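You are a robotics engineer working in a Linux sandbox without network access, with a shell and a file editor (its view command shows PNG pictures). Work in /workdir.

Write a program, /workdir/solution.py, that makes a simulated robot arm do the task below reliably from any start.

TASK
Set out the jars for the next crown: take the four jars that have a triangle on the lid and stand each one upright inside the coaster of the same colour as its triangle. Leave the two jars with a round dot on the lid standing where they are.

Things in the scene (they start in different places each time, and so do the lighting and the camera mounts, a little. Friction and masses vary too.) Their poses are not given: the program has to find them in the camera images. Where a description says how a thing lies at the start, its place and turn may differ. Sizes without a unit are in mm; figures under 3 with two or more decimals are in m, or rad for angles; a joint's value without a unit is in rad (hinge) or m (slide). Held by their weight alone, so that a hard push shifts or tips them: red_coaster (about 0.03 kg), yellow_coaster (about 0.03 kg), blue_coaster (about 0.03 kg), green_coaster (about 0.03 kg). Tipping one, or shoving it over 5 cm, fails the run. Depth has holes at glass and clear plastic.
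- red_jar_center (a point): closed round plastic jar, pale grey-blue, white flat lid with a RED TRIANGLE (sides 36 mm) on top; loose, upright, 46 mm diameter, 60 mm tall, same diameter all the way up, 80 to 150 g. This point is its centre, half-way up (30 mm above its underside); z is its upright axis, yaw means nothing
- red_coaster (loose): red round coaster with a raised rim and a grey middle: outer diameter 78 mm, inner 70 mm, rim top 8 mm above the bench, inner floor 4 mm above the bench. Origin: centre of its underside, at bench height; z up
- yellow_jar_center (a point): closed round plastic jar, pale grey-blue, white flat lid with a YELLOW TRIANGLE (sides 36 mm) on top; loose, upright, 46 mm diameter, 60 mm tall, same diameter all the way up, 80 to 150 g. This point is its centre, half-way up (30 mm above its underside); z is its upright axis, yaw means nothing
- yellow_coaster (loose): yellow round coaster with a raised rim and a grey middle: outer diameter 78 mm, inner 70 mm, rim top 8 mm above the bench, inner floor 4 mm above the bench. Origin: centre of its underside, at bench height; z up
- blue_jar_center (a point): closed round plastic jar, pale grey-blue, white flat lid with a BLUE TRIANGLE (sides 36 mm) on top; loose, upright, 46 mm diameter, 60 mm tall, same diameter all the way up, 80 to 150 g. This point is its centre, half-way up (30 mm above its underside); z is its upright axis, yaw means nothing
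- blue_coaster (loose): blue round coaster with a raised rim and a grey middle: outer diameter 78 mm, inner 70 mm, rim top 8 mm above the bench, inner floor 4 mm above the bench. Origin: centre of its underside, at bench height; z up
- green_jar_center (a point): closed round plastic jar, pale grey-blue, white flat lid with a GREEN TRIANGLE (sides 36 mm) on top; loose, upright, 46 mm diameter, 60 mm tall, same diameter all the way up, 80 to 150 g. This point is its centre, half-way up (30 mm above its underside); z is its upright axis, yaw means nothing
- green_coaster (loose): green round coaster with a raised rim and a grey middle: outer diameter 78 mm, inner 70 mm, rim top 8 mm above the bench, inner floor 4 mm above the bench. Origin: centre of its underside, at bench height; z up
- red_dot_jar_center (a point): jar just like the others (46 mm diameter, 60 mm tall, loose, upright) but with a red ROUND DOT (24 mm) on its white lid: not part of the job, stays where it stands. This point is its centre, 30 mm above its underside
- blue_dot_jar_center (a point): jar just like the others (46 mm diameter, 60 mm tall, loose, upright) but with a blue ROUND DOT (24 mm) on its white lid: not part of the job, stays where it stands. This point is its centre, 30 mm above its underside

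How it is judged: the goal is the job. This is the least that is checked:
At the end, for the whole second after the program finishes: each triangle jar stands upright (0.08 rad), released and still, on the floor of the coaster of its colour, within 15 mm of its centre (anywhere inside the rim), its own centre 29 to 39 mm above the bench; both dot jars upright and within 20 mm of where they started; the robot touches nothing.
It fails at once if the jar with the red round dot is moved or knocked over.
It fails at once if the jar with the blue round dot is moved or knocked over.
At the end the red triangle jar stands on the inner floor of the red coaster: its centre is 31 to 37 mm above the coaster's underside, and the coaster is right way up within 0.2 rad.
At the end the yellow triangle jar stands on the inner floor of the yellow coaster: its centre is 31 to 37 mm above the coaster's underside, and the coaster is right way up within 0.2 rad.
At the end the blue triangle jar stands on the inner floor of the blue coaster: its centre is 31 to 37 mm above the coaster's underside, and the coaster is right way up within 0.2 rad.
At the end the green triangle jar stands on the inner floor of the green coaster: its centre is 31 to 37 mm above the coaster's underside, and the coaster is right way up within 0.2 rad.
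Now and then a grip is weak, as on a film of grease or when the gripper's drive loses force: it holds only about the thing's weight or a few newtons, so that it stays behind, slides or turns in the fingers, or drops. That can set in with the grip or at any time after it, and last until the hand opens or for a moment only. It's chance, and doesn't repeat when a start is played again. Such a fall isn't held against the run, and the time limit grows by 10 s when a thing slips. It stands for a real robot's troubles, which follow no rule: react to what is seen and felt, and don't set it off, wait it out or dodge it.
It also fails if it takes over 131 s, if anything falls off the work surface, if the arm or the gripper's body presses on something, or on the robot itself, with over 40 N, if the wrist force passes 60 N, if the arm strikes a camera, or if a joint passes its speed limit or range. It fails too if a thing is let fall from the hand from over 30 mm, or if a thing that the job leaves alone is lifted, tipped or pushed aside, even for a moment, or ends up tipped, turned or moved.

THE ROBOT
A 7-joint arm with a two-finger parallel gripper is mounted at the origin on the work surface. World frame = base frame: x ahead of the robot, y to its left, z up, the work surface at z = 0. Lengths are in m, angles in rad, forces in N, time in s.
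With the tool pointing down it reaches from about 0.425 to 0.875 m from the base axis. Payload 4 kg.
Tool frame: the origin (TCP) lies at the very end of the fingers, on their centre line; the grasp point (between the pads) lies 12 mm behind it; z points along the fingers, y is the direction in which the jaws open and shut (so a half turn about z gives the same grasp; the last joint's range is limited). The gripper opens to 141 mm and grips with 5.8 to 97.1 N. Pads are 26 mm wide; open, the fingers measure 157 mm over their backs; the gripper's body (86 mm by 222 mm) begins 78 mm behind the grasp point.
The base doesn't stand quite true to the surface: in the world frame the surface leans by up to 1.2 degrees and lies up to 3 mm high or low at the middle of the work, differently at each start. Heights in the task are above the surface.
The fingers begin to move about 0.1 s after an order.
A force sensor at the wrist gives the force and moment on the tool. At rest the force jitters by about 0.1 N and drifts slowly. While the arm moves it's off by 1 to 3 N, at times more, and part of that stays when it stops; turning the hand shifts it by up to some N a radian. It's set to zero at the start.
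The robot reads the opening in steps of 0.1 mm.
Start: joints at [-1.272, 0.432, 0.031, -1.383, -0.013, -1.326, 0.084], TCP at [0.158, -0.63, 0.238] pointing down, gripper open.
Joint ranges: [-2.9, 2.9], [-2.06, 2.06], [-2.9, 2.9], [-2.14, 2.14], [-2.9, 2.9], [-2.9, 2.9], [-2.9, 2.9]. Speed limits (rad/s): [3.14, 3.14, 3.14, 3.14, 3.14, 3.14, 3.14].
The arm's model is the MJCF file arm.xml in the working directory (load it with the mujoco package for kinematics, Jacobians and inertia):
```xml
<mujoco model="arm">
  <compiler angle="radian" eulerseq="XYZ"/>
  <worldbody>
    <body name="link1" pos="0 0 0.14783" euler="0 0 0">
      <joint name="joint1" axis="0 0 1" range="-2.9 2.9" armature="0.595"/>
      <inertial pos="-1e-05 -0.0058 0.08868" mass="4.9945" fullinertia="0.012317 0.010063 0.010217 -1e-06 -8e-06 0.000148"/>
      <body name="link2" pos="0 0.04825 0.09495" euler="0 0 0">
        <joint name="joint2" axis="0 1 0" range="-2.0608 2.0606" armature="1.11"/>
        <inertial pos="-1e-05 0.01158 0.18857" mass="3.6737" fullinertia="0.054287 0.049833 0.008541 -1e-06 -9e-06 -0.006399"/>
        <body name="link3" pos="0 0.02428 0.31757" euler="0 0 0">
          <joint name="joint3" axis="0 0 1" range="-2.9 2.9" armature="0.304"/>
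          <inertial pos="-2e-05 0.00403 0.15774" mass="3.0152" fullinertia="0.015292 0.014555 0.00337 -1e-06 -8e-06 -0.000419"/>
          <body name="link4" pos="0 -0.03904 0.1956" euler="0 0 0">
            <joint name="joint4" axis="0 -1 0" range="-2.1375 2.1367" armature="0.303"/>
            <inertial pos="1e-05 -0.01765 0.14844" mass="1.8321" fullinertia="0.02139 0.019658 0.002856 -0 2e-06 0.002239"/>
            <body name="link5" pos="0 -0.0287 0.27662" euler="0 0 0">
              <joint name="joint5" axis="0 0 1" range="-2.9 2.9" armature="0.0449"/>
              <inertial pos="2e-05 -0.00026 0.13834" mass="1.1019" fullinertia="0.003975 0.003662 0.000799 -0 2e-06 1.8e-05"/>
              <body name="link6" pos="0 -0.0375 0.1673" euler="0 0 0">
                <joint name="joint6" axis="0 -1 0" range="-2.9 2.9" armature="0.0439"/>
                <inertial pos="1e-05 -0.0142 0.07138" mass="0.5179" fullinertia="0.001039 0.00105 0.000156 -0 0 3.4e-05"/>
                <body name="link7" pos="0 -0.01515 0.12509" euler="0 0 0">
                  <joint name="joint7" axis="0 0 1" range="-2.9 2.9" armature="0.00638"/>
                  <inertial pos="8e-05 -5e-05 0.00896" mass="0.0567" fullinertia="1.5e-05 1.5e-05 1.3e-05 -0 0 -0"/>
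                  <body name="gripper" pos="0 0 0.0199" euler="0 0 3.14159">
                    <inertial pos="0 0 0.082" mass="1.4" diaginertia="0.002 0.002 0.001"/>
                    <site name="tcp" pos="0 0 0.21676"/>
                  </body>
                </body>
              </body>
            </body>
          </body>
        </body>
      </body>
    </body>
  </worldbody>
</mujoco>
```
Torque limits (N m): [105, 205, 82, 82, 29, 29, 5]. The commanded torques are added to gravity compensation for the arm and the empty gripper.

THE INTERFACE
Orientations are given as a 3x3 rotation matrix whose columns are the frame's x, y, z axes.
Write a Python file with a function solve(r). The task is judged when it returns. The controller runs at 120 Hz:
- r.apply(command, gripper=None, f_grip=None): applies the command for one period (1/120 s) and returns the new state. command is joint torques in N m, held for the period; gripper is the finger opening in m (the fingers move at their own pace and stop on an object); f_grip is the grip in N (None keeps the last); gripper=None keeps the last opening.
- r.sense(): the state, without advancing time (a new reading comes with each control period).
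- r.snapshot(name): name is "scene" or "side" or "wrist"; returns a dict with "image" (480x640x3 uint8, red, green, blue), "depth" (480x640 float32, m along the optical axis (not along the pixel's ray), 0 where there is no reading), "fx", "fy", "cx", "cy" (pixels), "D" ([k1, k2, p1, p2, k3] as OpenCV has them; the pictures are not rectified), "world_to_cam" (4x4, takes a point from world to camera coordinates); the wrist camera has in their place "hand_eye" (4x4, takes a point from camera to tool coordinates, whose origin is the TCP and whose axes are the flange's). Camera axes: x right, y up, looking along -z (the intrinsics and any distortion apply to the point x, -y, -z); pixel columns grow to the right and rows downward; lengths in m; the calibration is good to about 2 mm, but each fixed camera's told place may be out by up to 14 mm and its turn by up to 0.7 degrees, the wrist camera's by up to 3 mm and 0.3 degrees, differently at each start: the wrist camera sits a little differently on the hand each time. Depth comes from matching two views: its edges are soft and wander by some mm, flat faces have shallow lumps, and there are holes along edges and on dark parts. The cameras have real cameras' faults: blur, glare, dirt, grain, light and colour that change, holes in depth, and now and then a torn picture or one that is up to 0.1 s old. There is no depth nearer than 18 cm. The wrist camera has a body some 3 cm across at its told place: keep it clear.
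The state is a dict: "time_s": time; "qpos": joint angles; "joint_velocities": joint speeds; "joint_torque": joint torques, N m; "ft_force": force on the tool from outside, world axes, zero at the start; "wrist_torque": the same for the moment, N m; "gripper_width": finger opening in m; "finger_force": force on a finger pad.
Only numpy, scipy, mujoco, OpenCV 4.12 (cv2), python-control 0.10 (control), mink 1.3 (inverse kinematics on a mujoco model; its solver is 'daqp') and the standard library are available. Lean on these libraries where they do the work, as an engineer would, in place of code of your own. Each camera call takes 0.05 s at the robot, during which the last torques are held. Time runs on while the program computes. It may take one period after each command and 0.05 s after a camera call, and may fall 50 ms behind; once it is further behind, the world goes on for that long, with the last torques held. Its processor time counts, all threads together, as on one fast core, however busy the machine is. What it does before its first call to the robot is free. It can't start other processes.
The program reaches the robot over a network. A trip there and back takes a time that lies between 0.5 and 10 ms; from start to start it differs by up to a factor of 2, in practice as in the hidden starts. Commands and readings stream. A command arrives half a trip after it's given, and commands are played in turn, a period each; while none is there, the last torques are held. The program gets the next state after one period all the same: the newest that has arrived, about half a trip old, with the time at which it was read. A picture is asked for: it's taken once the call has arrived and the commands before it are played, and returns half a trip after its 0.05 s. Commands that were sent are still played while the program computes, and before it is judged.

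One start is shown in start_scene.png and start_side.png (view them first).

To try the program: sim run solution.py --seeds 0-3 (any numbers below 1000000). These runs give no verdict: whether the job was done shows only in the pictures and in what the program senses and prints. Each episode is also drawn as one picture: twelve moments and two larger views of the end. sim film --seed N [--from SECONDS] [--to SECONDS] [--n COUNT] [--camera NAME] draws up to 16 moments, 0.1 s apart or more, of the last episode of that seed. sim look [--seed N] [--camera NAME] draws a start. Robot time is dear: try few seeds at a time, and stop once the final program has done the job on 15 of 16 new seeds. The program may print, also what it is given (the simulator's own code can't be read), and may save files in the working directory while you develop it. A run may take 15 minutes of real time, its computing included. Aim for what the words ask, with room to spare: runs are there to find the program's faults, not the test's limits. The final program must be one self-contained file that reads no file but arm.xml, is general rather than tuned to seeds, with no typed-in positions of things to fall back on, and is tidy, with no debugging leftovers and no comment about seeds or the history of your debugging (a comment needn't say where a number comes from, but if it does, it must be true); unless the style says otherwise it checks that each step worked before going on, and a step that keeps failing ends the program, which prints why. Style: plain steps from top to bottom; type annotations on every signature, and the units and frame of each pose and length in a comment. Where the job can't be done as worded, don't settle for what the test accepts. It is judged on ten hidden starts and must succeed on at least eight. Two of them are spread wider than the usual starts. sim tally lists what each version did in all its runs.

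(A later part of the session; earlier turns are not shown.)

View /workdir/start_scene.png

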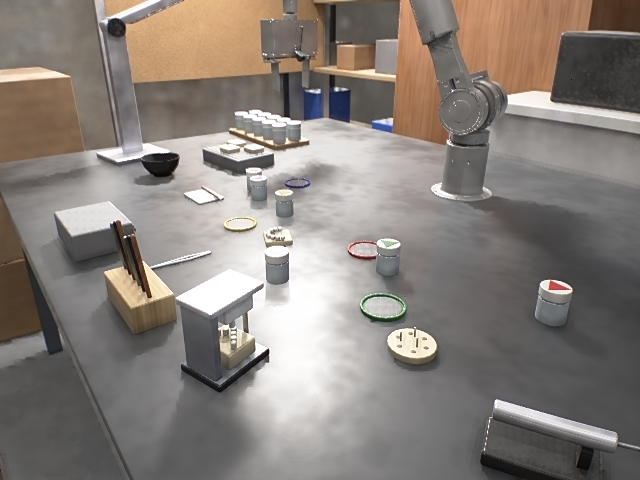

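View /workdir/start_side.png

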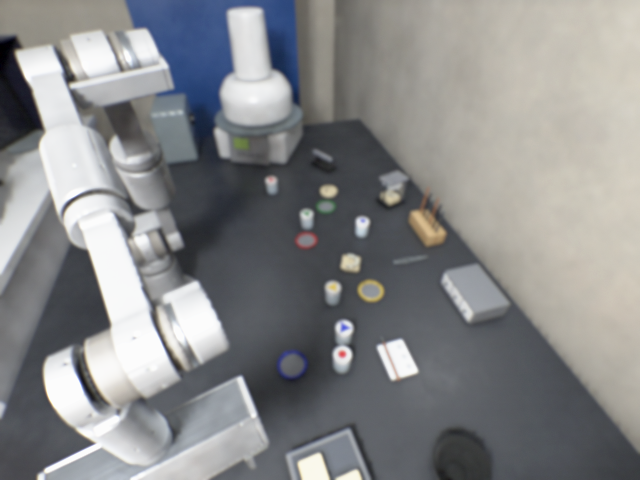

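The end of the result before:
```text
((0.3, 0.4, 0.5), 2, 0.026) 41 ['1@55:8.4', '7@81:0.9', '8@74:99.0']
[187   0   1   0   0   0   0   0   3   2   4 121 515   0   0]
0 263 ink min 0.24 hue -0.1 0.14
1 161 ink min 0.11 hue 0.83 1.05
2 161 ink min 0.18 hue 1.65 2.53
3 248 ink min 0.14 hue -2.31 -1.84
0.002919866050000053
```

```bash
cd /workdir; sim run solution.py --seeds 200-207 | grep -v drawn
```

```text
seed 200: ran (67.44 s, 1.34 s of it while the program computed)
  peaks (forces smoothed over 0.04 s; joint_speed as a share of its limit): {'wrist_N': 8.73, 'joint_speed': 0.28}
  printed:
    red: stands in its coaster, 2.8 mm from the centre
    yellow: stands in its coaster, 1.4 mm from the centre
    green: stands in its coaster, 2.2 mm from the centre
    blue: stands in its coaster, 3.3 mm from the centre
seed 201: ran (73.24 s, 1.29 s of it while the program computed)
  peaks (forces smoothed over 0.04 s; joint_speed as a share of its limit): {'wrist_N': 8.23, 'joint_speed': 0.22}
  printed:
    green: stands in its coaster, 1.9 mm from the centre
    blue: stands in its coaster, 2.6 mm from the centre
    yellow: stands in its coaster, 0.9 mm from the centre
    red: stands in its coaster, 2.1 mm from the centre
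seed 202: ran (93.43 s, 1.38 s of it while the program computed)
  peaks (forces smoothed over 0.04 s; joint_speed as a share of its limit): {'wrist_N': 7.94, 'joint_speed': 0.44}
  printed:
    yellow: the jar slipped on lifting
    yellow: stands in its coaster, 2.4 mm from the centre
    blue: stands in its coaster, 2.2 mm from the centre
    green: stands in its coaster, 1.7 mm from the centre
    red: stands in its coaster, 2.5 mm from the centre
seed 203: ran (72.35 s, 1.35 s of it while the program computed)
  peaks (forces smoothed over 0.04 s; joint_speed as a share of its limit): {'wrist_N': 8.28, 'joint_speed': 0.27}
  printed:
    red: stands in its coaster, 2.0 mm from the centre
    blue: stands in its coaster, 2.4 mm from the centre
    yellow: stands in its coaster, 2.4 mm from the centre
    green: stands in its coaster, 1.7 mm from the centre
seed 204: ran (77.49 s, 1.09 s of it while the program computed)
  peaks (forces smoothed over 0.04 s; joint_speed as a share of its limit): {'wrist_N': 7.78, 'joint_speed': 0.44}
  printed:
    red: stands in its coaster, 1.6 mm from the centre
    yellow: stands in its coaster, 1.1 mm from the centre
    green: stands in its coaster, 2.6 mm from the centre
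    blue: stands in its coaster, 2.4 mm from the centre
seed 205: ran (78.37 s, 1.09 s of it while the program computed)
  peaks (forces smoothed over 0.04 s; joint_speed as a share of its limit): {'wrist_N': 8.54, 'joint_speed': 0.31}
  printed:
    red: stands in its coaster, 2.8 mm from the centre
    green: stands in its coaster, 2.5 mm from the centre
    blue: stands in its coaster, 2.5 mm from the centre
    yellow: stands in its coaster, 2.3 mm from the centre
seed 206: ran (75.27 s, 1.2 s of it while the program computed)
  peaks (forces smoothed over 0.04 s; joint_speed as a share of its limit): {'wrist_N': 7.95, 'joint_speed': 0.44}
  printed:
    yellow: stands in its coaster, 1.9 mm from the centre
    green: stands in its coaster, 2.0 mm from the centre
    blue: stands in its coaster, 2.1 mm from the centre
    red: stands in its coaster, 2.2 mm from the centre
seed 207: ran (88.1 s, 1.08 s of it while the program computed)
  peaks (forces smoothed over 0.04 s; joint_speed as a share of its limit): {'wrist_N': 7.84, 'joint_speed': 0.22}
  printed:
    green: the jar slipped on lifting
    green: stands in its coaster, 1.8 mm from the centre
    blue: stands in its coaster, 2.3 mm from the centre
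    yellow: stands in its coaster, 1.3 mm from the centre
    red: stands in its coaster, 3.6 mm from the centre
8 run
```

```bash
cd /workdir; sim run solution.py --seeds 208-215 | grep -v drawn; python - <<'E'
import cv2,numpy as np,glob
for k,rng in enumerate((range(200,208),range(208,216))):
    ims=[]
    for s in rng:
        f=cv2.imread(glob.glob(f"pics/film_*_{s}.png")[0])
        ims.append(np.vstack([cv2.resize(f[30:190,20:280],(480,295)),cv2.resize(f[480:640,920:1180],(480,295)),cv2.resize(f[790:1070,740:1100],(480,373))]))
    cv2.imwrite(f"dev/end{k}.png",np.vstack([np.hstack(ims[i:i+4]) for i in(0,4)]))
E
sim tally | tail -20
```

View /workdir/dev/end0.png

View /workdir/dev/end1.png

```text
seed 208: ran (75.73 s, 2.04 s of it while the program computed)
  peaks (forces smoothed over 0.04 s; joint_speed as a share of its limit): {'wrist_N': 6.35, 'joint_speed': 0.25}
  printed:
    blue: stands in its coaster, 2.0 mm from the centre
    green: stands in its coaster, 1.1 mm from the centre
    red: stands in its coaster, 2.4 mm from the centre
    yellow: stands in its coaster, 0.6 mm from the centre
seed 209: ran (80.5 s, 2.24 s of it while the program computed)
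  peaks (forces smoothed over 0.04 s; joint_speed as a share of its limit): {'wrist_N': 7.88, 'joint_speed': 0.25}
  printed:
    green: stands in its coaster, 1.0 mm from the centre
    red: stands in its coaster, 3.0 mm from the centre
    blue: stands in its coaster, 2.3 mm from the centre
    yellow: stands in its coaster, 1.5 mm from the centre
seed 210: ran (90.22 s, 2.5 s of it while the program computed)
  peaks (forces smoothed over 0.04 s; joint_speed as a share of its limit): {'wrist_N': 6.75, 'joint_speed': 0.25}
  printed:
    red: stands in its coaster, 1.8 mm from the centre
    blue: stands in its coaster, 1.3 mm from the centre
    yellow: stands in its coaster, 1.9 mm from the centre
    green: stands in its coaster, 0.7 mm from the centre
seed 211: ran (78.59 s, 1.15 s of it while the program computed)
  peaks (forces smoothed over 0.04 s; joint_speed as a share of its limit): {'wrist_N': 7.18, 'joint_speed': 0.44}
  printed:
    yellow: stands in its coaster, 1.7 mm from the centre
    blue: stands in its coaster, 2.5 mm from the centre
    green: stands in its coaster, 1.5 mm from the centre
    red: stands in its coaster, 1.8 mm from the centre
seed 212: ran (69.83 s, 1.11 s of it while the program computed)
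  peaks (forces smoothed over 0.04 s; joint_speed as a share of its limit): {'wrist_N': 7.15, 'joint_speed': 0.25}
  printed:
    blue: stands in its coaster, 3.1 mm from the centre
    red: stands in its coaster, 1.9 mm from the centre
    yellow: stands in its coaster, 1.7 mm from the centre
    green: stands in its coaster, 2.1 mm from the centre
seed 213: ran (75.37 s, 1.2 s of it while the program computed)
  peaks (forces smoothed over 0.04 s; joint_speed as a share of its limit): {'wrist_N': 7.38, 'joint_speed': 0.27}
  printed:
    blue: stands in its coaster, 1.4 mm from the centre
    yellow: stands in its coaster, 1.8 mm from the centre
    red: stands in its coaster, 2.6 mm from the centre
    green: stands in its coaster, 0.9 mm from the centre
seed 214: ran (82.44 s, 1.2 s of it while the program computed)
  peaks (forces smoothed over 0.04 s; joint_speed as a share of its limit): {'wrist_N': 6.2, 'joint_speed': 0.23}
  printed:
    red: stands in its coaster, 1.8 mm from the centre
    yellow: stands in its coaster, 3.0 mm from the centre
    blue: stands in its coaster, 1.5 mm from the centre
    green: stands in its coaster, 0.6 mm from the centre
seed 215: ran (73.35 s, 1.07 s of it while the program computed)
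  peaks (forces smoothed over 0.04 s; joint_speed as a share of its limit): {'wrist_N': 7.73, 'joint_speed': 0.29}
  printed:
    blue: stands in its coaster, 3.3 mm from the centre
    red: stands in its coaster, 2.2 mm from the centre
    yellow: stands in its coaster, 2.6 mm from the centre
    green: stands in its coaster, 2.2 mm from the centre
8 run
versions 1-3: 8 runs
version 4, dev/survey.py: 4 runs, on seeds 1-4; peak wrist force 5 N, highest fall 0 mm, largest shift of a thing to be left alone 0 mm
version 5, dev/wrap.py: 1 runs, on seeds 1; peak wrist force 6 N, highest fall 0 mm, largest shift of a thing to be left alone 0 mm
version 6, dev/wrap.py: 2 runs, on seeds 2-3; peak wrist force 7 N, highest fall 0 mm, largest shift of a thing to be left alone 0 mm
version 7, dev/fault.py: 3 runs, on seeds 4-5; peak wrist force 8 N, highest fall 10 mm, largest shift of a thing to be left alone 0 mm
version 8, dev/trk.py: 1 runs, on seeds 5; peak wrist force 8 N, highest fall 0 mm, largest shift of a thing to be left alone 0 mm
version 9, dev/trk.py: 1 runs, on seeds 5; peak wrist force 3 N, highest fall 0 mm, largest shift of a thing to be left alone 0 mm
version 10, dev/wrap.py: 5 runs, on seeds 6-9,106; peak wrist force 8 N, highest fall 0 mm, largest shift of a thing to be left alone 0 mm
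version 11, dev/trk.py: 1 runs, on seeds 6; peak wrist force 3 N, highest fall 0 mm, largest shift of a thing to be left alone 0 mm
version 12, dev/high.py: 1 runs, on seeds 4; peak wrist force 7 N, highest fall 0 mm, largest shift of a thing to be left alone 0 mm
version 13, dev/fault.py: 3 runs, on seeds 2-4; peak wrist force 8 N, highest fall 10 mm, largest shift of a thing to be left alone 0 mm
version 14, solution.py: 8 runs, on seeds 100-107; peak wrist force 8 N, highest fall 0 mm, largest shift of a thing to be left alone 0 mm
version 15, solution.py as it stands: 16 runs, on seeds 200-215; peak wrist force 9 N, highest fall 0 mm, largest shift of a thing to be left alone 0 mm
```

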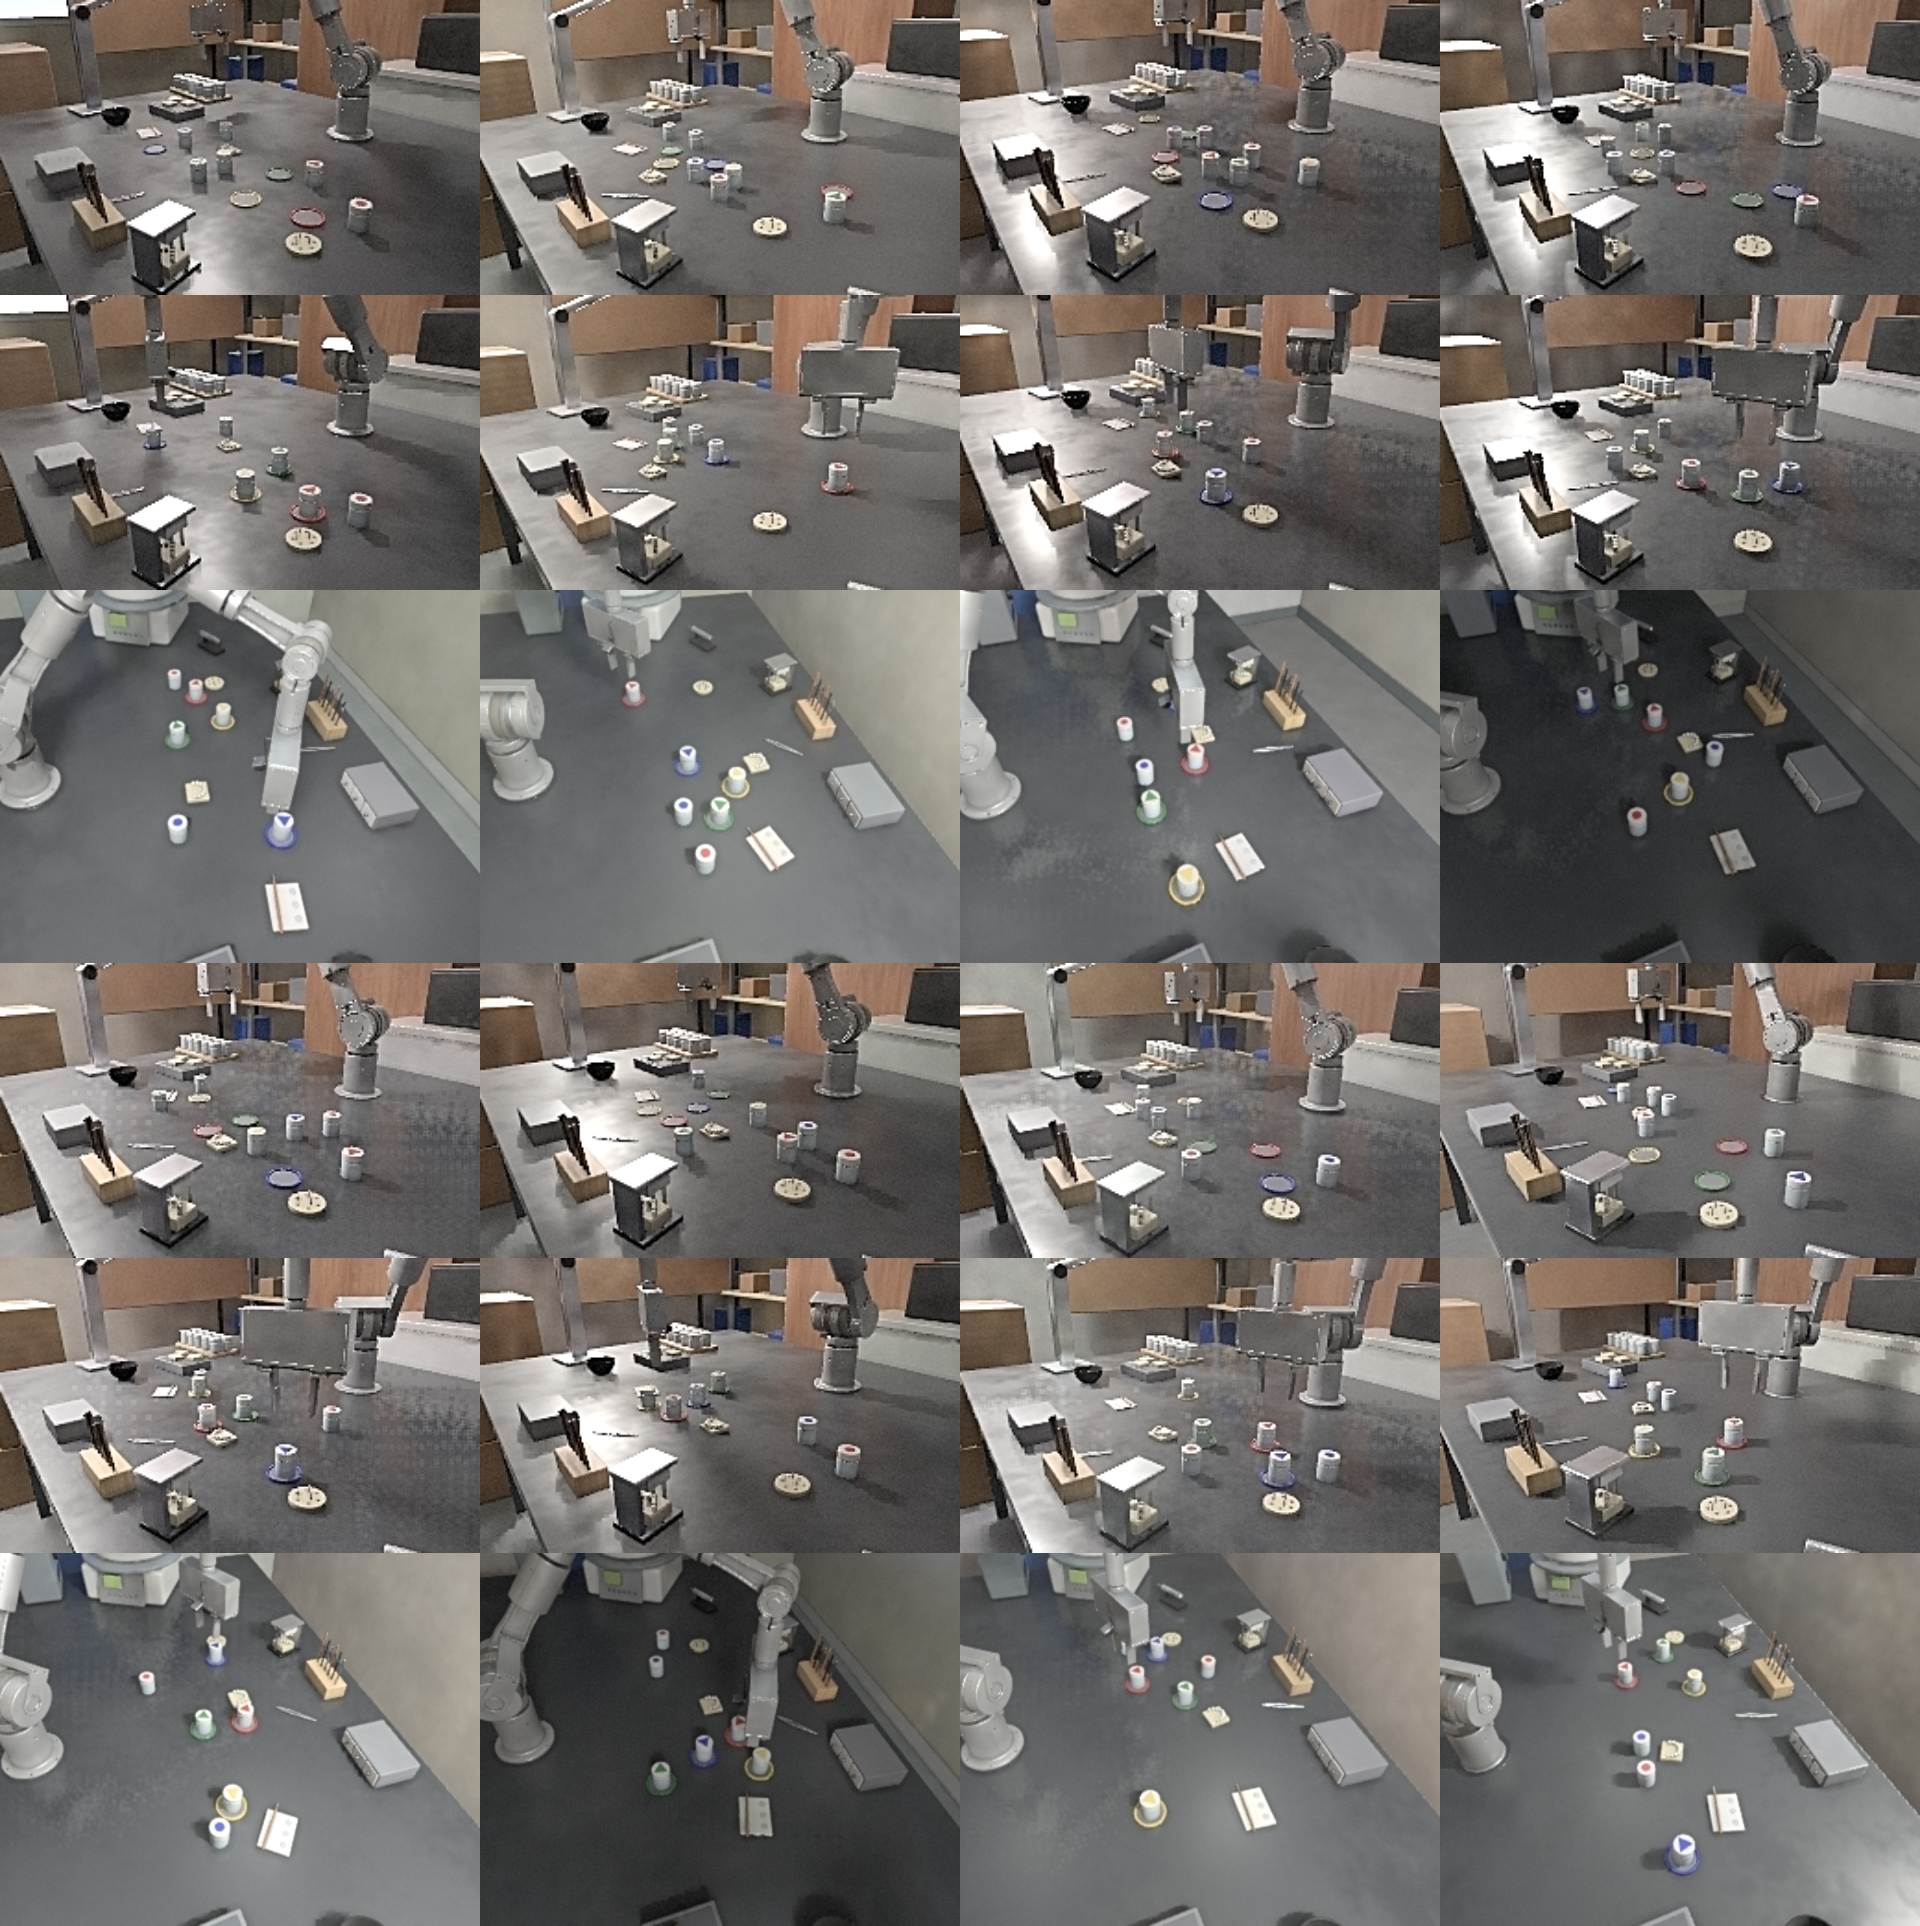

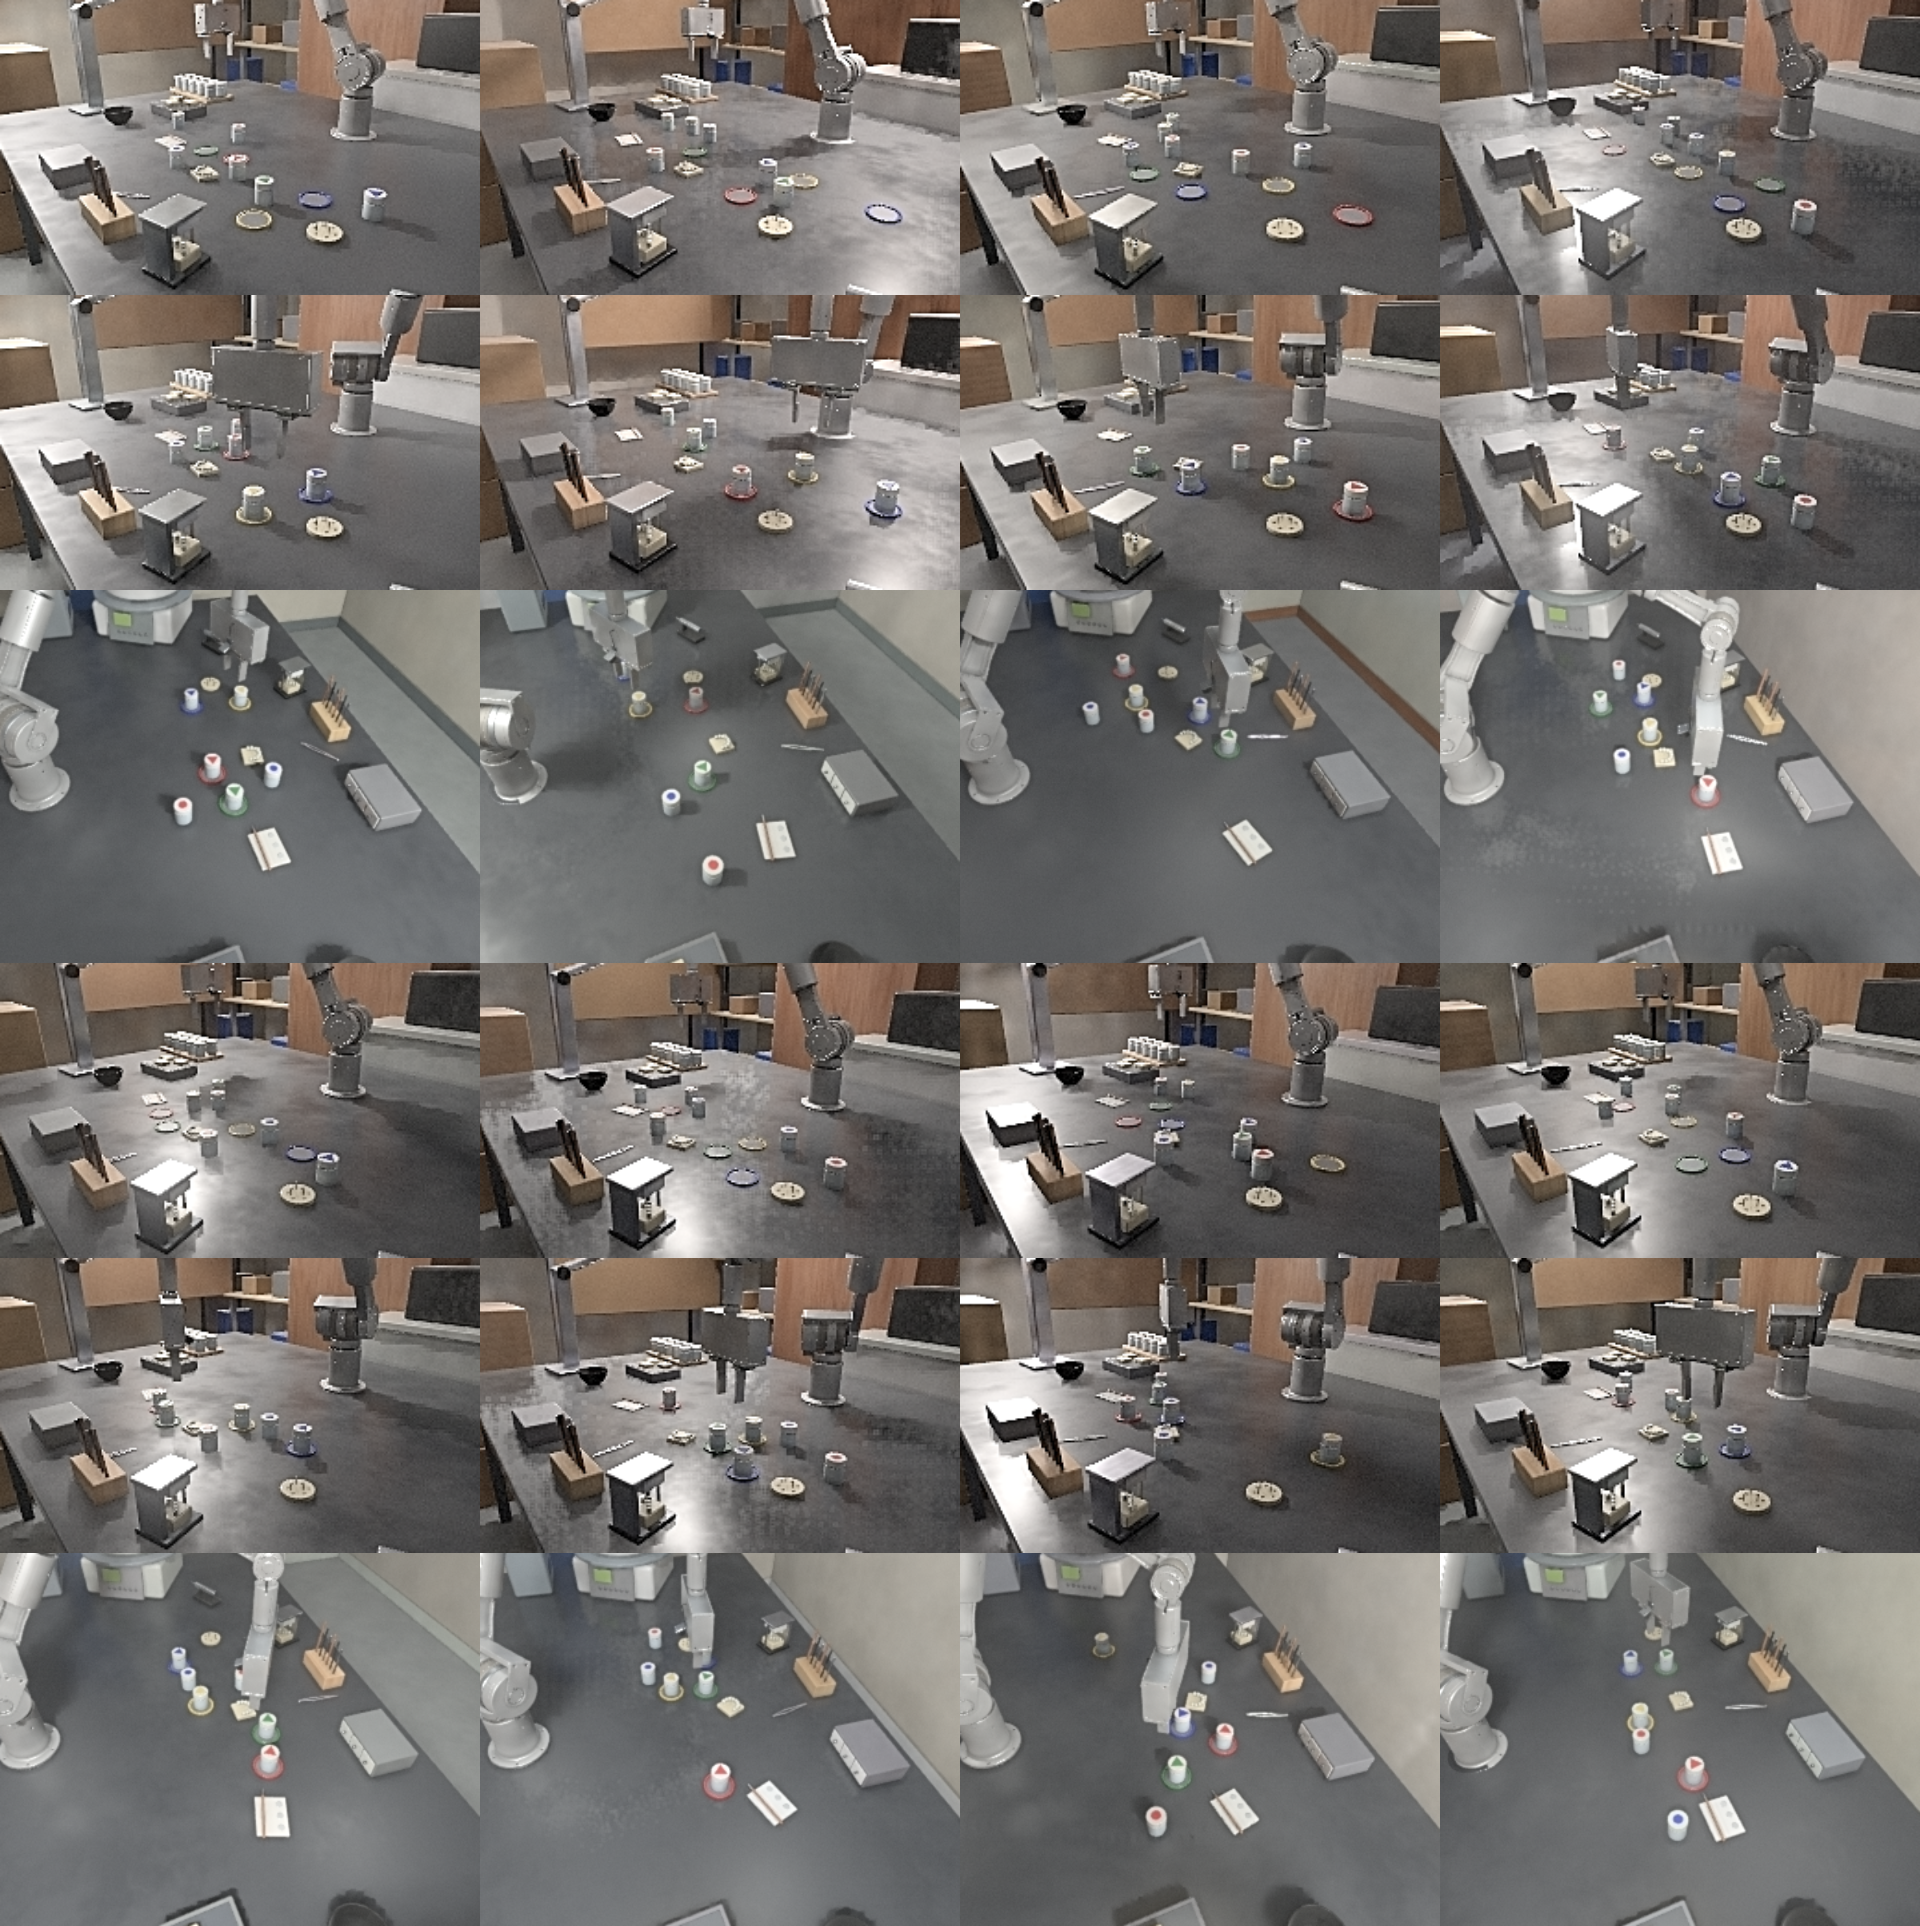

